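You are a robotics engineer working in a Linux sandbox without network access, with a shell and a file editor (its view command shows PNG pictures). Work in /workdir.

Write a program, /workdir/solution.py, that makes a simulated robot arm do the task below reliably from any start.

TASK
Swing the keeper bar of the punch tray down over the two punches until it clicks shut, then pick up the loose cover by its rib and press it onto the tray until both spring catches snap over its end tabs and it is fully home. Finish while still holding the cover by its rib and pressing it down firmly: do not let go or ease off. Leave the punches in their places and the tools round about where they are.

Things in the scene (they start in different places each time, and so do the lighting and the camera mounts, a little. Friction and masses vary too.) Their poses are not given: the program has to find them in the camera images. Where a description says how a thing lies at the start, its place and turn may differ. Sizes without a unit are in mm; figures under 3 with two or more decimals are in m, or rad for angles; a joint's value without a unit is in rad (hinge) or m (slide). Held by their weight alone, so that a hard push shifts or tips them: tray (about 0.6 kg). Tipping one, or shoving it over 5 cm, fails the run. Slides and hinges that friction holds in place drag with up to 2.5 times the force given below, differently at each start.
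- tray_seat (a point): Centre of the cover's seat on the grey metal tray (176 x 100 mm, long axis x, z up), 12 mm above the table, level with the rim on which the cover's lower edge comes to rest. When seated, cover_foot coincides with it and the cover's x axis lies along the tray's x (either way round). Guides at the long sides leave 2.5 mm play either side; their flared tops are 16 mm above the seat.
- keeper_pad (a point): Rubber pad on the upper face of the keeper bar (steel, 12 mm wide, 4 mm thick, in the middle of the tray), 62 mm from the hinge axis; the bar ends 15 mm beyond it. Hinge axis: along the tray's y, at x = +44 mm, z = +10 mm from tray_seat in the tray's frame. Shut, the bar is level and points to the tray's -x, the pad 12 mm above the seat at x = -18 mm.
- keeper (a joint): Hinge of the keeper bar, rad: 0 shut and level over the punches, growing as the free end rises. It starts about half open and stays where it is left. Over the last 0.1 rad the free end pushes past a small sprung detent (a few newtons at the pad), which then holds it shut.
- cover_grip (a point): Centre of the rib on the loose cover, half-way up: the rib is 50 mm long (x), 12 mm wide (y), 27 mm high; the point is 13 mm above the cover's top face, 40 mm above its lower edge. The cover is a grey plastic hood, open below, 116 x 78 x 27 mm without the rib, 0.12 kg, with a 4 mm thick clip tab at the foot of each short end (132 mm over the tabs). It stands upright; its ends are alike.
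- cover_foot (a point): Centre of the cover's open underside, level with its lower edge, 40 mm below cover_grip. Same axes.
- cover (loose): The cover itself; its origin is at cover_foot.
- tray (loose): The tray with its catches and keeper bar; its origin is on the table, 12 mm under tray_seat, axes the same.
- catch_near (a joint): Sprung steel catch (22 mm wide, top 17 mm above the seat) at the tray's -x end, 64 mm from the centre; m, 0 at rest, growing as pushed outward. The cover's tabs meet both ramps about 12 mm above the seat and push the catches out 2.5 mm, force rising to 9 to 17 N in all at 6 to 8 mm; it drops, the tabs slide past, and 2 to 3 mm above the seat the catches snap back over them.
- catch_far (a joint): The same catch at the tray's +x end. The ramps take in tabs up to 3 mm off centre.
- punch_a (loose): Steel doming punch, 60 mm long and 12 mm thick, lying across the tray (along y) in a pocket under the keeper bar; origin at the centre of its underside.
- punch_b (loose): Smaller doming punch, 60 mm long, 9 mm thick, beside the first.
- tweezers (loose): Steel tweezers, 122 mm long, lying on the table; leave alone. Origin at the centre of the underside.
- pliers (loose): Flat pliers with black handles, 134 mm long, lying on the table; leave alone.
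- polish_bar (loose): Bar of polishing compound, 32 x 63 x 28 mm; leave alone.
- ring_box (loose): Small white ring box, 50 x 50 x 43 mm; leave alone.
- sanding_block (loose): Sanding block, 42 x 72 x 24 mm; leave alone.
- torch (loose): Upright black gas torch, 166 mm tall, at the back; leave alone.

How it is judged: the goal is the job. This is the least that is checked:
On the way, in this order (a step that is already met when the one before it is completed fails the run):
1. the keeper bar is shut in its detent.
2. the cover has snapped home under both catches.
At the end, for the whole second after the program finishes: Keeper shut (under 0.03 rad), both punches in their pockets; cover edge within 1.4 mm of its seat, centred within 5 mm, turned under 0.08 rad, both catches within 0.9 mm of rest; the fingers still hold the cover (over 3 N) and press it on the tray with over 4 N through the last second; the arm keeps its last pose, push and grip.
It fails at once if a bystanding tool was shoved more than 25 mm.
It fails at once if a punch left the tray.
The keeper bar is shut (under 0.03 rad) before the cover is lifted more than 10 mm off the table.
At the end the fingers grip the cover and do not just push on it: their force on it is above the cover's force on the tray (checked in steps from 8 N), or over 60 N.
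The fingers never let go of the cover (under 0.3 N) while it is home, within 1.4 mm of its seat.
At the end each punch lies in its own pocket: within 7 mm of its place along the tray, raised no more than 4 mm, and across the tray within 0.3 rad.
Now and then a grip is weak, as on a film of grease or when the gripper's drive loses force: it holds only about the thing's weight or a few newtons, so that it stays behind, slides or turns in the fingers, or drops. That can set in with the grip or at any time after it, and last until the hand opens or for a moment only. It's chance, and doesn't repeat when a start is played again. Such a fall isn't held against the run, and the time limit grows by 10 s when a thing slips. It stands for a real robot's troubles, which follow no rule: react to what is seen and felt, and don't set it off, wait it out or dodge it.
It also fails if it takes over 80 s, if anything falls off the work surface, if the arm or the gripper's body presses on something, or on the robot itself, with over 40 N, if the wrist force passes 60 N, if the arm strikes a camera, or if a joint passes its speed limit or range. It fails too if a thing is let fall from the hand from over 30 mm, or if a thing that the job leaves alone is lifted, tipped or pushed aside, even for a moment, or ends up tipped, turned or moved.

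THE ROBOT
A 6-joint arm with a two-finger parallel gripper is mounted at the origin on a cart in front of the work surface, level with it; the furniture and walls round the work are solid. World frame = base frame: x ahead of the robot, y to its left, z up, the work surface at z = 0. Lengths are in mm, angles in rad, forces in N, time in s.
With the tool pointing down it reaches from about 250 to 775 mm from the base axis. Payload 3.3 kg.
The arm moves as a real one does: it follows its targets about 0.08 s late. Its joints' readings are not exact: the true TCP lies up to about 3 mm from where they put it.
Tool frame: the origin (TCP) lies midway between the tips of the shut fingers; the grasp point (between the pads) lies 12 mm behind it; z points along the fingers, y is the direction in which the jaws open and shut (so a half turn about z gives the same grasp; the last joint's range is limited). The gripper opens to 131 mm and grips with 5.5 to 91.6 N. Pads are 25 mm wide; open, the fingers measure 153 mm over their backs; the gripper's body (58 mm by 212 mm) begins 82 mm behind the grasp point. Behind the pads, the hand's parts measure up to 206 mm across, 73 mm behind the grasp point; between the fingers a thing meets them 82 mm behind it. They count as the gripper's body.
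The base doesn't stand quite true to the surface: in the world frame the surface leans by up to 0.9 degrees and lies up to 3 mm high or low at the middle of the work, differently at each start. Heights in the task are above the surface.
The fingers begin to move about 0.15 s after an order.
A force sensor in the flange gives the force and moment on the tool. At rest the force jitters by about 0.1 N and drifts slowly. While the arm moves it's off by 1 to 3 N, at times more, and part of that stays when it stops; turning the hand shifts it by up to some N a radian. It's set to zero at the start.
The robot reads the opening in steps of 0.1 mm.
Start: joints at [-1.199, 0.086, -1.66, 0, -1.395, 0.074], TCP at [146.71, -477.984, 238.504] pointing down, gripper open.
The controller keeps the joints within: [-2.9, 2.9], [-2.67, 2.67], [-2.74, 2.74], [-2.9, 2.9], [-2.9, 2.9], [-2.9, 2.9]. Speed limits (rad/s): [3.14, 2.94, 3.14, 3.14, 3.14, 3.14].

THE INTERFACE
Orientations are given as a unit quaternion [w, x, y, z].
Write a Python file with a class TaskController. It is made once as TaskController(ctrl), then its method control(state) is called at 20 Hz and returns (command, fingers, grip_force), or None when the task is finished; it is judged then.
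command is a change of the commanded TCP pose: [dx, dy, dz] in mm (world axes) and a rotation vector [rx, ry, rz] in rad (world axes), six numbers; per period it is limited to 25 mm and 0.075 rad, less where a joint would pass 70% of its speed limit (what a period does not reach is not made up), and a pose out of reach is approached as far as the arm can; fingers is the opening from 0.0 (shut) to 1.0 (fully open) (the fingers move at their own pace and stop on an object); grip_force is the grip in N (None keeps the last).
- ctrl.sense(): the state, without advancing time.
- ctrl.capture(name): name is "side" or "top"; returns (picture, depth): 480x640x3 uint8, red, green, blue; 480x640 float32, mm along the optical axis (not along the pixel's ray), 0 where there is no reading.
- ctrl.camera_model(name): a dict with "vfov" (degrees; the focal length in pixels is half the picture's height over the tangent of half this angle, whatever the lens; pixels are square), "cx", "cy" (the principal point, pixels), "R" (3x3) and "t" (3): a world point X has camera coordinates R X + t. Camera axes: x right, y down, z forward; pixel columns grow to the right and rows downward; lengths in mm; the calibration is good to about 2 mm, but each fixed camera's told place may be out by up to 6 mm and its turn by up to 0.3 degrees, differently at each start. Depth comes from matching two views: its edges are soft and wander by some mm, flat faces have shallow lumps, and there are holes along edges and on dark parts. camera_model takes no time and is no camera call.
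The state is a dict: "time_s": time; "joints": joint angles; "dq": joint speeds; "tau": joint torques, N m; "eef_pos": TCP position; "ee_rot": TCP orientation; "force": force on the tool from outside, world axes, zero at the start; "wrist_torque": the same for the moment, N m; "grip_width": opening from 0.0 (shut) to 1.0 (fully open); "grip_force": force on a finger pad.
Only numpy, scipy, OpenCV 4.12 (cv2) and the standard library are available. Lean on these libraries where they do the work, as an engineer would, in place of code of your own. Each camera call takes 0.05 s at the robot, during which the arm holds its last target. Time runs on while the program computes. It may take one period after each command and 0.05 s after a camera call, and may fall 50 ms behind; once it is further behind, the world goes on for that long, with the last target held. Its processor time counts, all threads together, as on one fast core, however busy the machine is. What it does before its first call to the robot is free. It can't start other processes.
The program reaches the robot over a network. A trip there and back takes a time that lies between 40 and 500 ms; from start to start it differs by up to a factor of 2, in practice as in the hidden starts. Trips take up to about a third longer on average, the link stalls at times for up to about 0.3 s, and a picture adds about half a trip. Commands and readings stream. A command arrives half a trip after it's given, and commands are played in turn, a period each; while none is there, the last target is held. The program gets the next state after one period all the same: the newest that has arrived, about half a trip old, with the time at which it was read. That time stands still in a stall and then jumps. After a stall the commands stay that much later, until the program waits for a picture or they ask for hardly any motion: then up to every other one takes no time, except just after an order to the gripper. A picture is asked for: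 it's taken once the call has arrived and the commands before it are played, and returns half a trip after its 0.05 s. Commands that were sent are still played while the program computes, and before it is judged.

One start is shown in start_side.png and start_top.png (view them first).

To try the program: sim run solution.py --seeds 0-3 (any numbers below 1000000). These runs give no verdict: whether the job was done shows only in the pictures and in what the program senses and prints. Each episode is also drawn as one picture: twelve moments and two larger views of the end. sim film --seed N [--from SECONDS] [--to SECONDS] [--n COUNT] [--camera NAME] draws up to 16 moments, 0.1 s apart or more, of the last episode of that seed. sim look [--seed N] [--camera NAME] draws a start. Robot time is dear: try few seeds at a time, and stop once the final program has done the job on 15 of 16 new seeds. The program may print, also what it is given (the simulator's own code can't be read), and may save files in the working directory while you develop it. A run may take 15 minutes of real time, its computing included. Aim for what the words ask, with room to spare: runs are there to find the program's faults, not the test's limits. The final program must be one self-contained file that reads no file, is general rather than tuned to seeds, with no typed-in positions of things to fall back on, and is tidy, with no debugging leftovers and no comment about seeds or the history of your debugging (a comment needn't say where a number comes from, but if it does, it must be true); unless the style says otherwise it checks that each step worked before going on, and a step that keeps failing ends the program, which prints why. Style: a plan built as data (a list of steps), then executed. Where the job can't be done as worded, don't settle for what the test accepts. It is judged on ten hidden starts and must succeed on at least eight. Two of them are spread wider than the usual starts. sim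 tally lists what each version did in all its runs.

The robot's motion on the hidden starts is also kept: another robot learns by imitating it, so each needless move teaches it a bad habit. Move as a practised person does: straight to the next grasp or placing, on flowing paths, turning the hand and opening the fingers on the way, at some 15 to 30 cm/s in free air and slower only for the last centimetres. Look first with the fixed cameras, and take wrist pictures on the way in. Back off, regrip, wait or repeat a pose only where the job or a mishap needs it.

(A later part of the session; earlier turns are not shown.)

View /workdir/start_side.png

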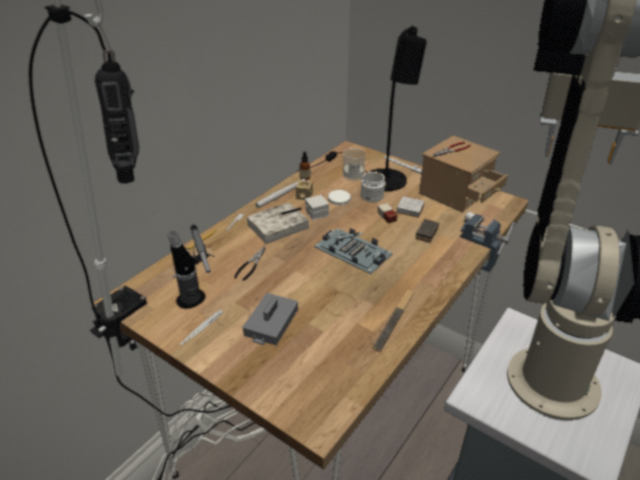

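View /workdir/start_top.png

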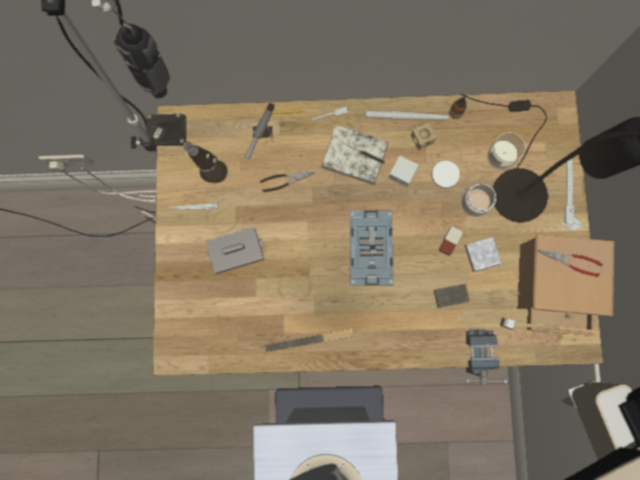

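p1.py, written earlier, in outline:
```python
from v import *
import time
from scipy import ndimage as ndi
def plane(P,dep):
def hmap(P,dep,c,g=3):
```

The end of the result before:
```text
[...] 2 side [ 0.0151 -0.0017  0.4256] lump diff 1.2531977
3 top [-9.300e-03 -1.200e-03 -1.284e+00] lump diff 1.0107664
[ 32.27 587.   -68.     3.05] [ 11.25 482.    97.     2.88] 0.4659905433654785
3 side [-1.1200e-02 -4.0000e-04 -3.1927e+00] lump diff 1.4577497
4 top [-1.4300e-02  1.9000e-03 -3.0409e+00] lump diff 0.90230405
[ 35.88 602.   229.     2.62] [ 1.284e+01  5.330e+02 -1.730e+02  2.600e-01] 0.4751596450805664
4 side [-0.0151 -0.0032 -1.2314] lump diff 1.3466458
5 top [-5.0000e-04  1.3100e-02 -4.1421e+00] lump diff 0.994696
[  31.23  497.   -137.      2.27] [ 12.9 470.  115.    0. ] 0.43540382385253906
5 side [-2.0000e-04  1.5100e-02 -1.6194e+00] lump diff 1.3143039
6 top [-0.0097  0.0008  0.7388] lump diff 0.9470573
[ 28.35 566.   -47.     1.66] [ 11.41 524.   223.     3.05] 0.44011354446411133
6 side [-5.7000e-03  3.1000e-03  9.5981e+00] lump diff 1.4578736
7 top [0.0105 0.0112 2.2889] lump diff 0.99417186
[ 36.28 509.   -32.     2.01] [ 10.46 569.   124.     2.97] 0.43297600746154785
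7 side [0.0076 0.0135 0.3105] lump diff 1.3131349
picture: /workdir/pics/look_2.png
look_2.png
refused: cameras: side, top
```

```bash
cd /workdir; cat > p2.py <<'E'
from p1 import *
co=pickle.load(open('coarse.pkl','rb'))
def proj(X,m):
    f=240/np.tan(np.radians(m['vfov']/2)); p=X@m['R'].T+m['t']
    return np.stack([f*p[...,0]/p[...,2]+m['cx'],f*p[...,1]/p[...,2]+m['cy']],-1)
def ortho(im,m,c,x0,y0,yaw,h,s=.5):
    b,a=np.mgrid[70:-70:-s,-110:110:s]
    X=x0+a*np.cos(yaw)-b*np.sin(yaw);Y=y0+a*np.sin(yaw)+b*np.cos(yaw)
    uv=proj(np.dstack([X,Y,c[0]*(X-520)+c[1]*Y+c[2]+h]),m).astype('f4')
    return cv2.remap(im,uv[...,0],uv[...,1],cv2.INTER_CUBIC)
ims=[];hs=[];ref=None
for k in range(8):
    d=pickle.load(open(f'data/g{k}.pkl','rb')); m=d['top_m']
    im=np.mean([x[0] for x in d['top']],0).astype('f4');dep=d['top'][0][1]
    P=cloud(dep,m);c=plane(P,dep)
    _,x,y,yaw=co[k][1]; yaw=(yaw+np.pi/2)%np.pi-np.pi/2
    o=ortho(im,m,c,x,y,yaw,9)
    hh=[]
    for _,dp in d['top']:
        dp=np.where(dp>0,dp,cv2.medianBlur(dp,5));P=cloud(dp,m); hh.append(P[...,2]-(c[0]*(P[...,0]-520)+c[1]*P[...,1]+c[2]))
    h=ortho(np.clip(np.mean(hh,0),-10,80).astype('f4'),m,c,x,y,yaw,9)
    b,a=np.mgrid[70:-70:-.5,-110:110:.5]
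    T=cv2.GaussianBlur(((abs(a)<88)&(abs(b)<50)).astype('f4'),(0,0),5)
    W=np.eye(2,3,dtype='f4');_,W=cv2.findTransformECC(T,o[...,2]-o[...,0],W,cv2.MOTION_EUCLIDEAN)
    w=lambda z:cv2.warpAffine(z,W,(440,280),flags=cv2.INTER_LINEAR|cv2.WARP_INVERSE_MAP,borderMode=cv2.BORDER_REPLICATE)
    ims.append(w(o));hs.append(w(h))
A=np.mean(ims,0);H=np.mean(hs,0)
np.set_printoptions(linewidth=200,precision=0,suppress=True)
print(H[20:141:8,20:421:10])
print((A[...,0]-A[...,2])[100,20:70:2],(A[...,0]-A[...,2])[100,370:420:2],(A[...,0]-A[...,2])[20:60:2,220],(A[...,0]-A[...,2])[220:260:2,220],sep='\n')
o=np.vstack([np.clip(A[...,::-1]*1.5,0,255).astype('u1'),cv2.applyColorMap(np.clip(H*8,0,255).astype('u1'),cv2.COLORMAP_TURBO)])
cv2.imwrite('a.png',np.hstack([cv2.resize(o,None,fx=2,fy=2),np.vstack([np.clip(i[...,::-1]*1.4,0,255).astype('u1') for i in ims[:4]])]))
E
python3 p2.py
```

View /workdir/a.png

```text
[[-1. -0. -1. -1. -1. -1. -1. -0. -1. -1. -1. -1.  0. -1. -1. -2. -1. -1. -2. -0. -0. -1. -0.  0. -0. -0. -1. -1. -0.  1.  0. -1.  1. -1. -1. -0.  0. -1.  0. -1.  0.]
 [-1. -1. -2. -0. -1. -0. -1. -1. -0. -1.  1.  1.  2.  2.  1. -0. -1. -2. -2. -0. -1. -0.  0. -0. -0.  0.  1.  2.  2.  1. -0. -0.  1. -0. -0. -1.  0. -0.  0.  0.  1.]
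 [-2. -1. -1. -1.  0. -0.  0.  0.  1.  2.  1.  3.  8.  9.  8.  5.  0. -1.  0.  1.  1.  1.  1.  0.  1.  2.  7. 11.  9.  6.  1.  0.  1.  1.  1.  1.  1.  1. -0. -0.  0.]
 [ 1. -0. -1.  2.  4.  3.  4.  4.  4.  4.  5.  7. 15. 17. 15. 10.  4.  3.  4.  4.  4.  5.  5.  5.  4.  7. 14. 16. 18. 13.  7.  3.  5.  4.  4.  5.  4.  4.  1. -0. -0.]
 [-1. -0.  1.  4.  5.  5.  7.  8.  9.  8.  8.  9. 14. 17. 16. 13.  7.  7.  8.  6.  8.  6.  9.  8.  8.  9. 13. 19. 18. 16. 11.  7.  7.  7.  7.  6.  6.  5.  2. -1. -1.]
 [ 1. -1.  0.  4.  6.  7.  9. 12. 11. 11. 10. 11. 12. 13. 13. 11.  9. 10. 10. 11. 10. 11. 10. 11. 11. 12. 14. 15. 15. 14. 11. 10. 10. 11.  9.  7.  7.  4.  1. -0. -1.]
 [-1. -2.  1.  3.  5.  6. 10. 12. 12. 11. 11.  9. 10. 11. 11. 11.  9.  9. 10. 11. 10. 11. 11. 11. 10. 11. 12. 11. 13. 11. 11. 11. 11. 11. 10.  8.  6.  5.  1.  1. -1.]
 [-0. -0.  2.  5.  5.  6.  9. 12. 12. 11. 10.  8.  7.  8.  8.  7.  7.  7.  9.  8.  8.  7.  8. 10.  9.  9.  8.  8.  9.  8. 10. 11. 13. 13. 11.  9.  7.  4.  2.  1. -2.]
 [ 1. -1.  0.  5.  5.  7.  9. 12. 12. 10.  9.  7.  6.  5.  5.  6.  6.  8. 10.  8.  7.  8. 10. 12.  9.  8.  5.  7.  7.  6.  8. 11. 12. 12. 10.  8.  7.  4.  3.  0. -1.]
 [-1. -0.  2.  5.  7.  7. 10. 11. 11. 12. 10.  7.  6.  7.  6.  5.  7.  9. 12. 11.  8. 12. 12. 15. 12.  7.  6.  6.  5.  5.  7. 10. 12. 12. 10.  9.  8.  5.  3.  0. -1.]
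 [ 0. -0.  2.  7.  9. 10. 13. 13. 12. 11.  9.  7.  7.  5.  5.  5.  7. 11. 13. 17. 17. 20. 19. 19. 15. 10.  5.  6.  6.  7.  9. 10. 12. 11. 12. 11. 10.  8.  4.  1. -0.]
 [-0. -0.  3.  9. 14. 14. 16. 15. 13. 12.  9.  7.  7.  6.  6.  6.  9. 11. 16. 22. 27. 33. 30. 27. 20. 14.  9.  7.  9. 14. 12. 12. 11. 12. 15. 15. 15. 13.  6.  0.  0.]
 [ 0. -0.  4. 12. 14. 16. 19. 19. 14. 11.  9.  9.  9. 13.  9.  7.  8. 12. 21. 30. 43. 49. 48. 41. 33. 25. 18. 14. 14. 20. 17. 12. 13. 14. 19. 18. 15. 13.  8.  1. -1.]
 [ 1.  1.  4. 12. 11. 12. 22. 22. 15. 11. 11. 12. 14. 20. 15.  7.  8. 12. 19. 30. 48. 55. 53. 50. 43. 37. 32. 25. 23. 22. 17. 12. 13. 15. 22. 20. 12. 12.  6. -1. -1.]
 [ 0.  0.  4. 11. 10. 12. 21. 22. 15. 13. 13. 13. 19. 26. 17.  7.  9. 12. 18. 25. 38. 45. 46. 45. 41. 40. 36. 33. 29. 26. 19. 12. 13. 16. 24. 20. 11. 10.  6. -0. -1.]
 [ 1.  1.  5. 10.  9. 13. 22. 22. 15. 13. 13. 15. 20. 25. 18.  7.  8. 12. 14. 18. 24. 29. 30. 30. 30. 30. 31. 29. 28. 25. 17. 12. 12. 17. 23. 21. 11. 11.  6.  0. -2.]]
[ 58.  58.  58.  58.  58.  59.  59.  59.  59.  56.  50.  40.  27.  13.   1.  -7. -10. -12. -12. -12. -11. -11. -11. -11. -11.]
[-11. -11. -11. -11. -11. -11. -11. -12. -11.  -8.  -3.   6.  17.  30.  40.  48.  53.  55.  56.  56.  56.  56.  56.  56.  56.]
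[ 58.  58.  58.  58.  58.  58.  56.  53.  46.  36.  24.  12.   2.  -6. -10. -12. -13. -13. -13. -13.]
[-12. -12. -12. -12. -12. -12. -10.  -7.  -1.   9.  22.  34.  45.  52.  57.  58.  58.  58.  58.  58.]
```

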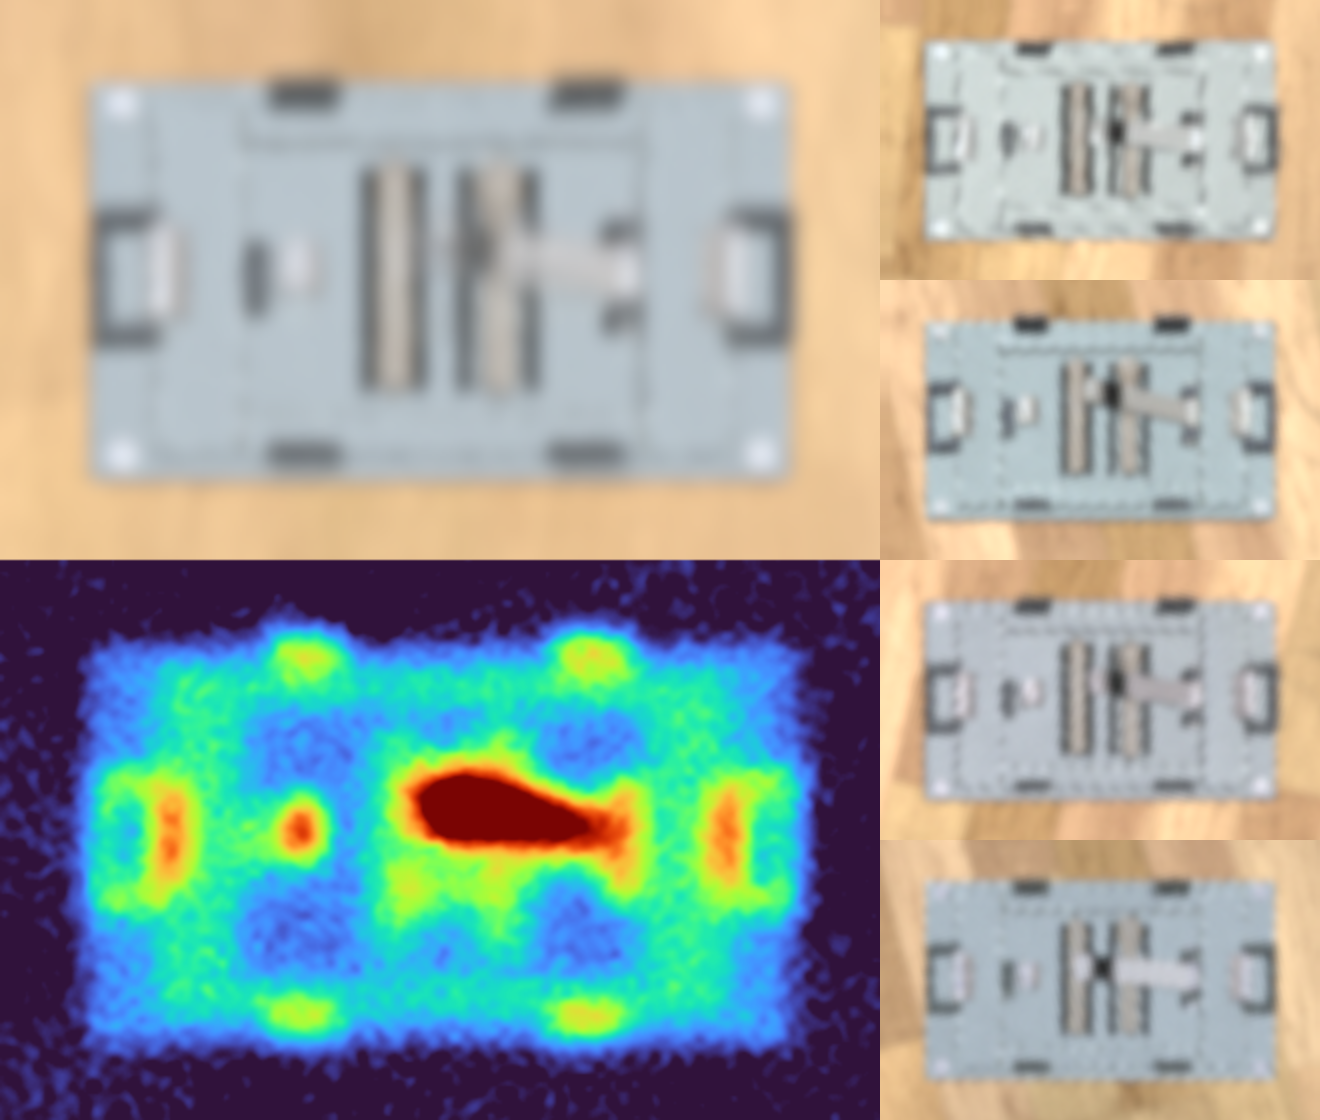

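```bash
cd /workdir; cat > vis.py <<'E'
import itertools

import cv2
import numpy as np
from scipy import ndimage, optimize
from scipy.spatial.transform import Rotation

cv2.setNumThreads(1)

UP = np.array([0.0, 0.0, 1.0])
WORK_LOW, WORK_HIGH = np.array([240.0, -440.0]), np.array([840.0, 440.0])
WORK_MID = (WORK_LOW + WORK_HIGH) / 2
CELL = 4.0

def box(x, y, z):
    return np.array([[x[0], y[0], z[0]], [x[1], y[1], z[1]]], float)

PLATE = box((-88, 88), (-50, 50), (0, 6))
TRAY_PARTS = ([box((-69, 69), (-42, 42), (6, 12))]
              + [box((x - 10, x + 10), (y - 5, y + 5), (6, 28)) for x in (-35, 35) for y in (-45, 45)]
              + [box((x - 14, x + 14), (-18, 18), (6, 29)) for x in (-75, 75)]
              + [box((-35, 48), (-7, 7), (12, 90))])
HOOD = box((-58, 58), (-39, 39), (0, 27))
COVER_PARTS = [box((-25, 25), (-6, 6), (27, 54)), box((-66, 66), (-16, 16), (0, 4))]


def turn(yaw):
    return Rotation.from_rotvec([0, 0, yaw]).as_matrix()


def wrap(angle, period=np.pi):
    return (angle + period / 2) % period - period / 2


def attitude(pose):
    """Rotation matrix of a pose [x, y, z, roll, pitch, yaw]."""
    return Rotation.from_euler("xyz", pose[3:]).as_matrix()


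def place(pose, points):
    return np.asarray(points, float) @ attitude(pose).T + pose[:3]


def local(pose, points):
    return (points - pose[:3]) @ attitude(pose)


def surface_frame(plane):
    """Rotation and offset that take table coordinates to world coordinates."""
    rot = Rotation.from_rotvec([plane[1], -plane[0], 0]).as_matrix()
    mid = np.append(WORK_MID, 0)
    return rot, mid + plane[2] * UP - rot @ mid


class Camera:
    def __init__(self, model, depth):
        self.focal = depth.shape[0] / 2 / np.tan(np.radians(model["vfov"]) / 2)
        self.centre = np.array([model["cx"], model["cy"]])
        self.R, self.t = np.array(model["R"], float), np.array(model["t"], float)
        self.plane = self.fit_table(self.cloud(depth, 3))
        rot, offset = surface_frame(self.plane)
        self.R, self.t = self.R @ rot, self.R @ offset + self.t
        self.eye = -self.R.T @ self.t

    @staticmethod
    def fit_table(points):
        points = points[np.all(abs(points[:, :2] - WORK_MID) < (250, 380), 1) & (abs(points[:, 2]) < 30)]
        basis = np.c_[points[:, :2] - WORK_MID, np.ones(len(points))]
        plane = np.array([0, 0, np.median(points[:, 2])])
        for band in (12, 8, 6, 6, 6):
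            near = abs(points[:, 2] - basis @ plane) < band
            plane = np.linalg.lstsq(basis[near], points[near, 2], rcond=None)[0]
        return plane

    def cloud(self, depth, stride=1):
        rows, cols = np.nonzero(depth[::stride, ::stride] > 0)
        z = depth[::stride, ::stride][rows, cols, None]
        xy = (np.c_[cols, rows] * stride - self.centre) / self.focal * z
        return (np.hstack([xy, z]) - self.t) @ self.R

    def project(self, points):
        p = points @ self.R.T + self.t
        return self.focal * p[..., :2] / p[..., 2:] + self.centre


class View:
    def __init__(self, camera, picture, depth):
        self.camera, self.picture, self.depth = camera, picture.astype(np.float32), depth
        points = camera.cloud(depth)
        self.points = points[np.all((points[:, :2] > WORK_LOW) & (points[:, :2] < WORK_HIGH), 1)
                             & (abs(points[:, 2] - 60) < 90)]

    def colours(self, pixels):
        pixels = pixels.astype(np.float32)
        return cv2.remap(self.picture, pixels[..., 0], pixels[..., 1], cv2.INTER_CUBIC)

    def height_map(self):
        cells = ((self.points[:, :2] - WORK_LOW) / CELL).astype(int)
        shape = tuple(((WORK_HIGH - WORK_LOW) / CELL).astype(int))
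        index = np.ravel_multi_index(cells.T, shape, mode="clip")
        total, count = (cv2.GaussianBlur(np.bincount(index, w, np.prod(shape)).reshape(shape).astype(np.float32), (0, 0), 0.6)
                        for w in (self.points[:, 2], None))
        return total / np.maximum(count, 1e-3)


def match_relief(heights, relief, half):
    reach = int(np.hypot(*half) / CELL) + 1
    a, b = np.mgrid[-reach:reach + 1, -reach:reach + 1] * CELL
    squares, best = heights * heights, (np.inf, None)
    for yaw in np.linspace(-np.pi / 2, np.pi / 2, 24, endpoint=False):
        x, y = abs(a * np.cos(yaw) + b * np.sin(yaw)), abs(b * np.cos(yaw) - a * np.sin(yaw))
        mask = ((x < half[0]) & (y < half[1])).astype(np.float32)
        model = mask * relief(x, y).astype(np.float32)
        error = (cv2.matchTemplate(squares, mask, cv2.TM_CCORR)
                 - 2 * cv2.matchTemplate(heights, model, cv2.TM_CCORR) + (model ** 2).sum()) / mask.sum()
        least, _, (col, row), _ = cv2.minMaxLoc(error)
        if least < best[0]:
            best = least, np.r_[WORK_LOW + (np.array([row, col]) + reach + 0.5) * CELL, 0, 0, 0, yaw]
    return np.sqrt(best[0]), best[1]


def crosses(eye, points, boxes, margin):
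    """Whether the line of sight through each point meets one of the boxes."""
    hit = np.zeros(len(points), bool)
    for low, high in boxes:
        ends = (np.array([low - margin, high + margin])[:, None] - eye) / (points - eye + 1e-9)
        hit |= ends.min(0).max(1) < ends.max(0).min(1)
    return hit


def box_edges(body, eye):
    """Points on the edges of a box that an eye sees, their directions, and whether they lie on its outline."""
    facing = np.array([eye < body[0], eye > body[1]])
    points, directions, outline = [], [], []
    for along in range(3):
        i, j = [k for k in range(3) if k != along]
        for si, sj in itertools.product((0, 1), repeat=2):
            faces = int(facing[si, i]) + int(facing[sj, j])
            for s in np.arange(body[0, along] + 6, body[1, along] - 5.9, 3.0) if faces else ():
                point = np.zeros(3)
                point[[along, i, j]] = s, body[si, i], body[sj, j]
                points.append(point)
                directions.append(np.eye(3)[along])
                outline.append(faces == 1)
    return np.array(points), np.array(directions), np.array(outline)


def edge_normals(camera, pose, points, directions):
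    pixels = camera.project(place(pose, points))
    tangent = camera.project(place(pose, points + directions)) - pixels
    tangent /= np.linalg.norm(tangent, axis=1, keepdims=True)
    normal = tangent[:, ::-1] * (1, -1)
    outward = np.sum(normal * (pixels - pixels.mean(0)), 1) > 0
    return pixels, normal * np.where(outward, 1, -1)[:, None]


def fit_outline(view, pose, body, parts):
    camera, pose = view.camera, pose.copy()
    eye = local(pose, camera.eye)
    points, directions, outline = box_edges(body, eye)
    keep = outline & ~crosses(eye, points, parts, 0.5)
    points, directions = points[keep], directions[keep]
    face = np.mgrid[-0.9:1:0.2, -0.9:1:0.2, 1:2].reshape(3, -1).T * body[1]
    grey = np.median(view.colours(camera.project(place(pose, face))[None])[0], 0)
    warmth = np.array([1, 0, -grey[0] / grey[2]])
    for reach in (6, 3, 2):
        pixels, normals = edge_normals(camera, pose, points, directions)
        steps = np.arange(-reach, reach + 0.01, 0.1)
        profile = view.colours(pixels[:, None] + steps[:, None] * normals[:, None]) @ warmth
        wide = np.arange(-reach - 3, reach + 3.01, 0.1)
        profile = view.colours(pixels[:, None] + wide[:, None] * normals[:, None]) @ warmth
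        slope = ndimage.gaussian_filter1d(profile, 7, axis=1, order=1)[:, 30:-30]
        found = pixels + steps[slope.argmax(1), None] * normals

        def misses(free):
            pose[[0, 1, 5]] = free
            return np.sum((camera.project(place(pose, points)) - found) * normals, 1)

        fit = optimize.least_squares(misses, pose[[0, 1, 5]], loss="soft_l1", f_scale=0.3, x_scale=(1, 1, 0.02))
        miss = misses(fit.x)
    return pose, np.mean(abs(miss) < 0.7), miss, pixels, points


def find_keeper(views, trays):
    """Hinge angle and score for both ways round."""
    angles = np.arange(0, 1.6, 0.02)
    scores = np.zeros((2, len(angles)))
    for view, tray in zip(views, trays):
        p = local(tray, view.points)
        p = p[(abs(p[:, 0]) < 70) & (abs(p[:, 1]) < 9) & (p[:, 2] > 33) & (p[:, 2] < 105)]
        for k, sign in enumerate((1, -1)):
            dx, dz = 44 - sign * p[:, :1], p[:, 2:] - 22
            along = dx * np.cos(angles) + dz * np.sin(angles)
            off = dz * np.cos(angles) - dx * np.sin(angles) - 2
            scores[k] += np.sum(np.exp(-(off / 4) ** 2) * (along > 15) * (along < 80), 0)
    k, i = np.unravel_index(scores.argmax(), scores.shape)
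    return k, angles[i], scores.max(1)
E
cat > t1.py <<'E'
from vis import *
import pickle,time
np.set_printoptions(precision=3,suppress=True,linewidth=200)
for k in range(8):
    d=pickle.load(open(f'data/g{k}.pkl','rb'))
    for j in (0,1):
        t=time.process_time()
        V=[View(Camera(d[n+'_m'],d[n][j][1]),*d[n][j]) for n in ('top','side')]
        t1=time.process_time()
        H=V[0].height_map()
        e1,cv=match_relief(H,lambda x,y:27*((x<58)&(y<39))+20*((x<25)&(y<6)),(70,51))
        e2,tr=match_relief(np.minimum(H,14),lambda x,y:5*((x<88)&(y<50))+6*((x<70)&(y<44)),(100,62))
        t2=time.process_time()
        T=[fit_outline(v,tr,PLATE,TRAY_PARTS) for v in V]; C=[fit_outline(v,cv,HOOD,COVER_PARTS) for v in V]
        kp=find_keeper(V,[x[0] for x in T])
        print(k,np.round([e1,e2],1),'T',T[0][0][[0,1,5]],(T[1][0]-T[0][0])[[0,1,5]],'C',C[0][0][[0,1,5]],(C[1][0]-C[0][0])[[0,1,5]],np.round([x[1] for x in T+C],2),np.round([x[2].mean() for x in T+C],2),kp[0],kp[1].round(2),kp[2].round(),np.round([t1-t,t2-t1,time.process_time()-t2],2))
E
python3 t1.py
```

```text
0 [5.6 3.3] T [582.002 106.904   0.129] [-4.525  1.156  0.003] C [ 555.374 -160.135    0.968] [-3.888  2.064  0.007] [1.   0.99 1.   0.93] [-0.05  0.18  0.24  0.3 ] 0 0.68 [54. 24.] [0.29 0.21 0.19]
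0 [5.6 3.3] T [582.002 106.896   0.129] [-4.45   1.152  0.002] C [ 555.399 -160.153    0.969] [-3.919  1.996  0.006] [1.   0.97 1.   0.97] [-0.06  0.19  0.24  0.3 ] 0 0.62 [66. 26.] [0.27 0.21 0.18]
1 [6.  3.5] T [499.088 232.801  -0.247] [2.555 5.075 0.002] C [555.176 -58.575  -1.094] [1.664 7.132 0.008] [1.   0.91 1.   0.99] [0.15 0.27 0.14 0.26] 0 0.7 [66. 18.] [0.26 0.22 0.17]
1 [6.1 3.7] T [499.106 232.843  -0.247] [2.55 4.99 0.  ] C [555.184 -58.585  -1.094] [1.778 6.956 0.008] [1.   0.92 1.   1.  ] [0.14 0.27 0.14 0.26] 0 0.72 [71. 24.] [0.26 0.21 0.17]
2 [5.9 3.7] T [529.469 210.713   0.26 ] [ 2.794  1.182 -0.009] C [448.487 -78.795   1.461] [0.914 3.072 0.002] [1.   0.86 1.   0.99] [ 0.04  0.24 -0.2   0.31] 0 0.62 [84. 26.] [0.24 0.21 0.18]
2 [6.  3.6] T [529.433 210.657   0.26 ] [ 2.774  1.367 -0.008] C [448.478 -78.667   1.461] [0.995 2.781 0.003] [1.   0.9  1.   0.99] [ 0.06  0.25 -0.2   0.32] 0 0.64 [81. 33.] [0.24 0.21 0.18]
3 [5.9 3.5] T [483.529  97.598  -0.256] [ 7.497 -9.354  0.003] C [587.353 -66.097  -0.071] [ 7.622 -8.668  0.004] [1.  0.9 1.  1. ] [ 0.07  0.25 -0.06  0.27] 0 0.64 [60. 25.] [0.24 0.19 0.19]
3 [6.  3.2] T [483.541  97.611  -0.256] [ 7.314 -9.234  0.003] C [587.368 -66.134  -0.073] [ 7.242 -8.171  0.006] [1.   0.88 1.   1.  ] [ 0.07  0.26 -0.06  0.27] 0 0.62 [62. 26.] [0.24 0.21 0.17]
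4 [6.1 3.6] T [612.712 236.109  -0.554] [ -7.877 -11.438   0.034] C [599.237 230.776  -0.573] [  3.483 -12.49   -0.007] [0.49 0.3  1.   1.  ] [0.38 0.33 0.26 0.32] 0 0.4 [45. 39.] [0.23 0.21 0.18]
4 [6.4 3.3] T [ 532.832 -169.656    0.269] [  4.056 -13.053  -0.   ] C [599.229 230.779  -0.572] [  3.081 -12.047  -0.008] [1.   0.95 1.   0.96] [0.19 0.16 0.26 0.34] 0 0.62 [60. 27.] [0.25 0.19 0.18]
5 [5.7 3.8] T [ 499.067 -139.892   -0.995] [  4.529 -26.156   0.1  ] C [ 495.883 -137.267   -0.879] [0.574 0.699 0.001] [0.25 0.57 0.98 0.99] [ 0.5   0.18 -0.26  0.33] 0 0.36 [49. 48.] [0.24 0.2  0.19]
5 [5.4 3.7] T [469.887 114.038  -0.041] [ 0.352 -0.426  0.003] C [ 495.859 -137.23    -0.877] [ 0.525  0.709 -0.   ] [1.   0.77 1.   1.  ] [ 0.11  0.3  -0.25  0.31] 0 0.78 [61. 22.] [0.24 0.21 0.18]
6 [5.7 3.7] T [521.658 221.572  -0.071] [ 2.054  4.449 -0.011] C [563.84 -45.58  -1.47] [-1.432  7.156  0.004] [1.   0.78 1.   0.91] [0.1  0.32 0.01 0.37] 0 0.8 [61. 18.] [0.26 0.2  0.17]
6 [6.2 3.6] T [521.662 221.652  -0.072] [ 2.254  4.186 -0.01 ] C [563.846 -45.648  -1.47 ] [-1.363  7.138  0.003] [1.   0.74 1.   0.93] [0.1  0.32 0.01 0.36] 0 0.8 [66. 21.] [0.22 0.19 0.19]
7 [6.6 3.3] T [569.442 122.076  -0.181] [ 2.292  4.806 -0.003] C [508.597 -29.466  -1.128] [ 1.041  5.582 -0.001] [1.   0.82 1.   1.  ] [ 0.1   0.28 -0.09  0.24] 0 0.76 [46. 15.] [0.24 0.19 0.18]
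7 [5.9 3.2] T [569.408 122.056  -0.181] [ 2.206  4.877 -0.003] C [508.581 -29.466  -1.128] [1.002 5.612 0.   ] [1.   0.84 1.   0.99] [ 0.1   0.28 -0.09  0.24] 0 0.76 [61. 23.] [0.24 0.2  0.17]
```

```bash
cd /workdir; cat > t2.py <<'E'
from vis import *
import pickle,time
np.set_printoptions(precision=2,suppress=True,linewidth=200)
co=pickle.load(open('coarse.pkl','rb'))
tiles=[]
for k in (0,2,5,6):
    d=pickle.load(open(f'data/g{k}.pkl','rb'))
    v=View(Camera(d['side_m'],d['side'][0][1]),*d['side'][0])
    for c,B,Pp in ((co[k][1],PLATE,TRAY_PARTS),(co[k][0],HOOD,COVER_PARTS)):
        pose,q,miss,px,pts=fit_outline(v,np.array([c[1],c[2],0,0,0,wrap(c[3])]),B,Pp)
        key=[tuple(np.where((p==B[0])|(p==B[1]),p,np.nan).astype(str)) for p in pts]
        print(k,{kk:(np.median(miss[[x==kk for x in key]]).round(2).item(),key.count(kk)) for kk in dict.fromkeys(key)}.__repr__().replace('np.str_',''))
        o=(px.mean(0)-[55,40]).astype(int); S=6
        t=cv2.resize(np.clip(v.picture[o[1]:o[1]+80,o[0]:o[0]+110,::-1]*1.5,0,255).astype('u1'),None,fx=S,fy=S,interpolation=cv2.INTER_CUBIC)
        for p,m in zip(px,miss): cv2.circle(t,tuple(((p-o+.5)*S-.5).round().astype(int)),1,(0,255,0) if abs(m)<.7 else (0,0,255),-1)
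        tiles.append(t)
cv2.imwrite('a.png',np.vstack([np.hstack(tiles[i:i+2]) for i in range(0,8,2)]))
E
python3 t2.py
```

View /workdir/a.png

```text
0 {(('nan'), ('-50.0'), ('6.0')): (0.41, 15), (('nan'), ('50.0'), ('0.0')): (0.09, 55), (('-88.0'), ('nan'), ('0.0')): (0.05, 30), (('88.0'), ('nan'), ('6.0')): (0.6, 10)}
0 {(('nan'), ('-39.0'), ('27.0')): (0.6, 17), (('nan'), ('39.0'), ('0.0')): (0.1, 35), (('-58.0'), ('nan'), ('27.0')): (0.2, 23), (('58.0'), ('nan'), ('0.0')): (0.5, 10), (('-58.0'), ('39.0'), ('nan')): (0.2, 6), (('58.0'), ('-39.0'), ('nan')): (0.7, 6)}
2 {(('nan'), ('-50.0'), ('6.0')): (0.7, 15), (('nan'), ('50.0'), ('0.0')): (0.01, 55), (('-88.0'), ('nan'), ('0.0')): (0.1, 30), (('88.0'), ('nan'), ('6.0')): (0.7, 11)}
2 {(('nan'), ('-39.0'), ('27.0')): (0.3, 35), (('nan'), ('39.0'), ('0.0')): (0.31, 35), (('-58.0'), ('nan'), ('27.0')): (0.19, 23), (('58.0'), ('nan'), ('0.0')): (0.51, 11), (('-58.0'), ('39.0'), ('nan')): (0.24, 6), (('58.0'), ('-39.0'), ('nan')): (0.5, 6)}
5 {(('nan'), ('-50.0'), ('6.0')): (1.0, 16), (('nan'), ('50.0'), ('0.0')): (0.1, 55), (('-88.0'), ('nan'), ('0.0')): (0.1, 30), (('88.0'), ('nan'), ('6.0')): (0.95, 10)}
5 {(('nan'), ('-39.0'), ('27.0')): (0.3, 35), (('nan'), ('39.0'), ('0.0')): (0.49, 35), (('-58.0'), ('nan'), ('0.0')): (0.35, 12), (('58.0'), ('nan'), ('27.0')): (0.3, 18), (('-58.0'), ('-39.0'), ('nan')): (0.46, 6), (('58.0'), ('39.0'), ('nan')): (0.05, 6)}
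6 {(('nan'), ('-50.0'), ('6.0')): (0.8, 21), (('nan'), ('50.0'), ('0.0')): (0.1, 55), (('-88.0'), ('nan'), ('0.0')): (0.09, 30), (('88.0'), ('nan'), ('6.0')): (1.21, 9)}
6 {(('nan'), ('-39.0'), ('0.0')): (0.39, 35), (('nan'), ('39.0'), ('27.0')): (0.31, 35), (('-58.0'), ('nan'), ('0.0')): (0.61, 11), (('58.0'), ('nan'), ('27.0')): (0.2, 23), (('-58.0'), ('39.0'), ('nan')): (0.81, 6), (('58.0'), ('-39.0'), ('nan')): (0.18, 6)}
```

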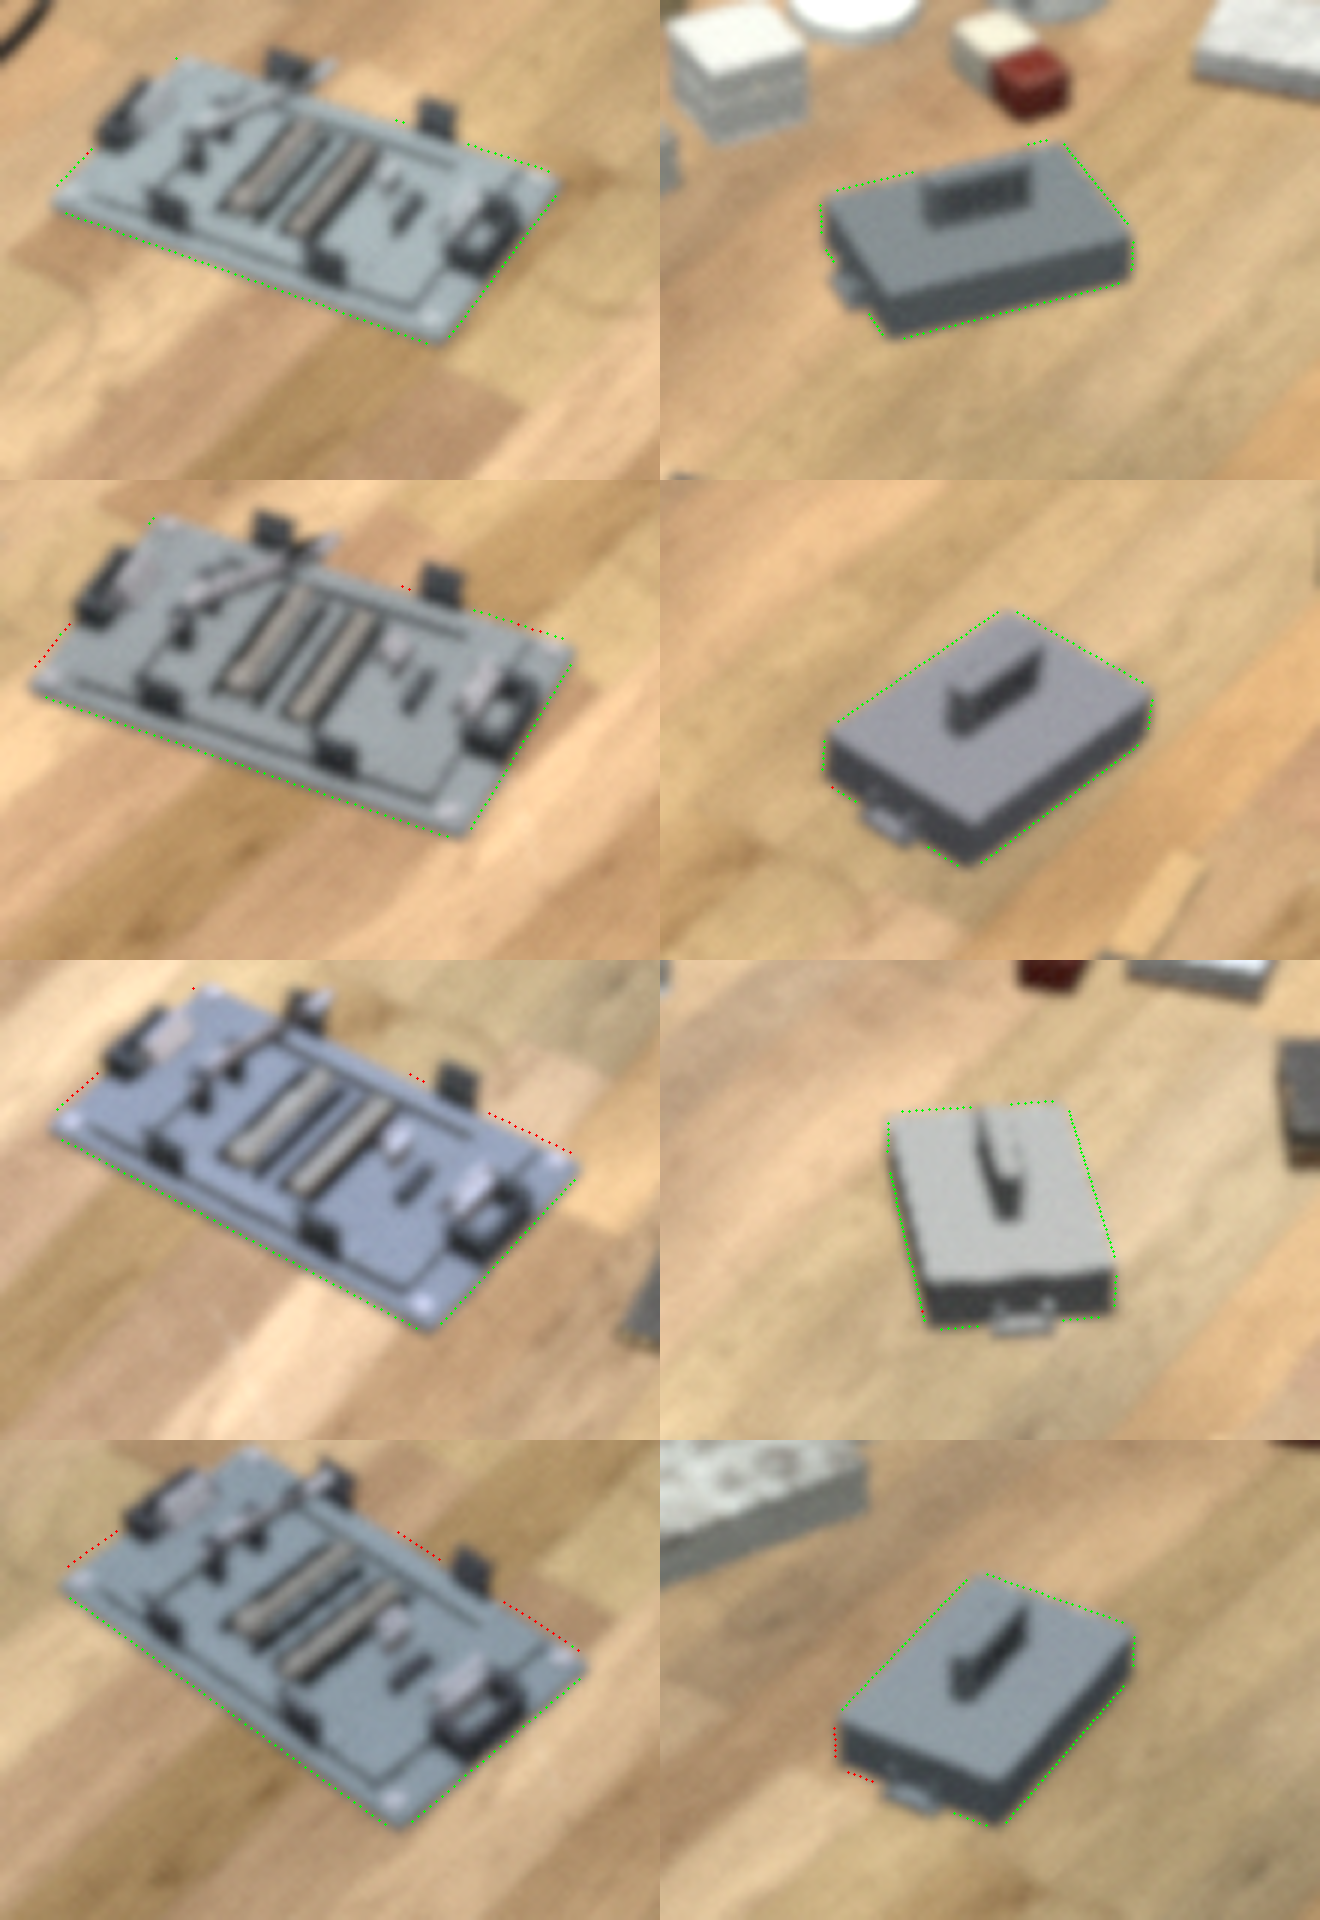

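```bash
cd /workdir; cat > t3.py <<'E'
import vis
from vis import *
import pickle,time
np.set_printoptions(precision=2,suppress=True,linewidth=200)
co=pickle.load(open('coarse.pkl','rb'))
D=[pickle.load(open(f'data/g{k}.pkl','rb')) for k in range(8)]
for g in (1,1.6,2.2):
  for th in (6,4,3):
    B0=box((-88, 88), (-50, 50), (0, th));R=[];E=[]
    for k,d in enumerate(D):
        r=[];e=[]
        for n in ('top','side'):
            v=View(Camera(d[n+'_m'],d[n][0][1]),*d[n][0]); v.picture=255*(v.picture/255)**g
            for c,B,Pp in ((co[k][1],B0,TRAY_PARTS),(co[k][0],HOOD,COVER_PARTS)):
                pose,q,miss,px,pts=fit_outline(v,np.array([c[1],c[2],0,0,0,wrap(c[3])]),B,Pp)
                r.append(miss.mean());e.append(np.abs(miss).mean())
        R.append(r);E.append(e)
    print(g,th,np.mean(R,0),np.std(R,0),np.mean(E,0))
E
python3 t3.py
```

```text
1 6 [0.09 0.01 0.25 0.3 ] [0.07 0.18 0.05 0.04] [0.12 0.19 0.26 0.3 ]
1 4 [0.02 0.01 0.09 0.3 ] [0.06 0.18 0.04 0.04] [0.09 0.19 0.13 0.3 ]
1 3 [-0.01  0.01  0.02  0.3 ] [0.06 0.18 0.03 0.04] [0.09 0.19 0.09 0.3 ]
1.6 6 [ 0.07 -0.01  0.22  0.16] [0.05 0.11 0.05 0.03] [0.1  0.14 0.23 0.17]
1.6 4 [ 0.   -0.01  0.07  0.16] [0.05 0.11 0.04 0.03] [0.07 0.14 0.1  0.17]
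1.6 3 [-0.03 -0.01 -0.01  0.16] [0.05 0.11 0.03 0.03] [0.07 0.14 0.07 0.17]
2.2 6 [ 0.04 -0.03  0.19  0.05] [0.05 0.05 0.05 0.03] [0.08 0.11 0.21 0.09]
2.2 4 [-0.03 -0.03  0.04  0.05] [0.04 0.05 0.04 0.03] [0.07 0.11 0.09 0.09]
2.2 3 [-0.06 -0.03 -0.04  0.05] [0.04 0.05 0.02 0.03] [0.08 0.11 0.09 0.09]
```

```bash
cd /workdir; sed -i 's/PLATE = box((-88, 88), (-50, 50), (0, 6))/PLATE = box((-88, 88), (-50, 50), (0, 4))/; s/picture.astype(np.float32), depth/((np.arange(256, dtype=np.float32) \/ 255) ** 2.2)[picture], depth/' vis.py
cat > ex.py <<'E'

import pickle,os
from scipy.interpolate import BSpline
DT=.05
class TaskController:
    def __init__(s,c):
        s.c=c; s.g=s.run(); s.log=[]; s.pics=[]; s.f=1.;s.gf=20; s.tag=''; s.p=None
    def control(s,st):
        s.st=st
        r=next(s.g,None)
        if s.p is not None: s.log.append((s.tag,st,s.p.copy(),s.yaw))
        if r is None: pickle.dump((s.log,s.pics,s.info),open(f'data/e{len(os.listdir("data"))}.pkl','wb'))
        return r
    def cap(s,n):
        x=s.c.capture(n); s.pics.append((s.tag,n,x,s.c.camera_model(n),s.c.sense())); return x
    def to(s,p,yaw):
        P=s.Rw@p+s.ow; R=Rotation.from_matrix(s.Rw@turn(yaw)@np.diag([1,-1,-1.]))
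        d=np.r_[P-s.P,(R*s.R.inv()).as_rotvec()]; s.P,s.R,s.p,s.yaw=P,R,np.array(p,float),yaw
        return d,s.f,s.gf
    def glide(s,pts,yaw,T):
        pts=np.array([s.p]+list(pts)); k=min(3,len(pts)-1)
        sp=BSpline(np.r_[[0]*k,np.linspace(0,1,len(pts)-k+1),[1]*k],pts,k); y0=s.yaw
        for u in np.linspace(0,1,int(T/DT)+1)[1:]:
            w=u*u*(3-2*u); yield s.to(sp(w),y0+(yaw-y0)*w)
    def wait(s,T):
        for _ in range(int(T/DT)): yield s.to(s.p,s.yaw)
    def press(s,F,zmin,v):
        f0=s.st['force'][2]
        while s.st['force'][2]-f0<F and s.p[2]>zmin: yield s.to(s.p-UP*v*DT,s.yaw)
        yield from s.wait(.7)
    def run(s):
        V=[]
        for n in ('top','side'):
            im,dep=s.cap(n); V.append(View(Camera(s.c.camera_model(n),dep),im,dep))
        H=V[0].height_map()
        e1,cv=match_relief(H,lambda x,y:27*((x<58)&(y<39))+20*((x<25)&(y<6)),(70,51))
        e2,tr=match_relief(np.minimum(H,22),lambda x,y:5*((x<88)&(y<50))+6*((x<70)&(y<44)),(100,62))
        T=[fit_outline(v,tr,PLATE,TRAY_PARTS)[0] for v in V]; C=[fit_outline(v,cv,HOOD,COVER_PARTS)[0] for v in V]
        k,ang,_=find_keeper(V,T); tray=np.mean(T,0); cov=np.mean(C,0)
        s.Rw,s.ow=surface_frame(np.mean([v.camera.plane for v in V],0)*[1,1,.5])
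        s.info=(T,C,s.Rw,s.ow); print(T,C,k,ang)
        s.P=s.st['eef_pos'].copy(); s.R=Rotation.from_quat(s.st['ee_rot'],scalar_first=True)
        s.p=s.Rw.T@(s.P-s.ow); m=s.R.as_matrix(); s.yaw=np.arctan2(m[1,0],m[0,0])
        pad=lambda a:place(tray,[44-58*np.cos(a)+8,0,24+58*np.sin(a)])
        s.f=0.;s.tag='app'
        yield from s.glide([pad(ang)+UP*150,pad(ang)+UP*20],tray[5],3.5)
        yield from s.wait(.3); s.cap('side'); s.cap('top')
        s.tag='arc'
        yield from s.glide([pad(ang),pad(ang/2),pad(.14)],tray[5],2)
        s.tag='press'
        yield from s.press(10,14,4)
        s.cap('side')
        s.tag='tocover'; s.f=.4
        gy=tray[5]+wrap(cov[5]-tray[5])
        yield from s.glide([s.p+UP*90,cov[:3]+UP*120,cov[:3]+UP*35],gy,2.5)
        yield from s.wait(.3)
        s.tag='touch'
        yield from s.press(4,20,4)
        s.tag='grip'; s.f=0;s.gf=80
        yield from s.glide([s.p+UP*2],gy,.2)
        yield from s.wait(1.2); s.cap('side'); s.cap('top')
        s.tag='carry'
        yield from s.glide([s.p+UP*70,tray[:3]+UP*100,tray[:3]+UP*(12+28+28)],tray[5],2.5)
        yield from s.wait(.3); s.cap('side'); s.cap('top')
        s.tag='ins'
        yield from s.press(25,30,5)
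        s.cap('side')
E
cat vis.py ex.py > exp.py; sim run exp.py --seeds 2-2; ls data pics
```

```text
seed 2: ran (28.94 s, 0.12 s of it while the program computed)
  peaks (forces smoothed over 0.04 s; joint_speed as a share of its limit): {'wrist_N': 30.47, 'joint_speed': 0.41}
  printed:
    [array([ 4.99173258e+02,  2.32696441e+02,  0.00000000e+00,  0.00000000e+00,
            0.00000000e+00, -2.45222841e-01]), array([ 5.01092883e+02,  2.37833478e+02,  0.00000000e+00,  0.00000000e+00,
            0.00000000e+00, -2.42467479e-01])] [array([554.89420517, -58.60610525,   0.        ,   0.        ,
             0.        ,  -1.09416271]), array([556.64583705, -51.51090027,   0.        ,   0.        ,
             0.        ,  -1.09032287])] 0 0.72
seed 2 drawn, picture: /workdir/pics/film_9_2.png
1 run
data:
e8.pkl
g0.pkl
g1.pkl
g2.pkl
g3.pkl
g4.pkl
g5.pkl
g6.pkl
g7.pkl

pics:
film_9_2.png
look_2.png
```

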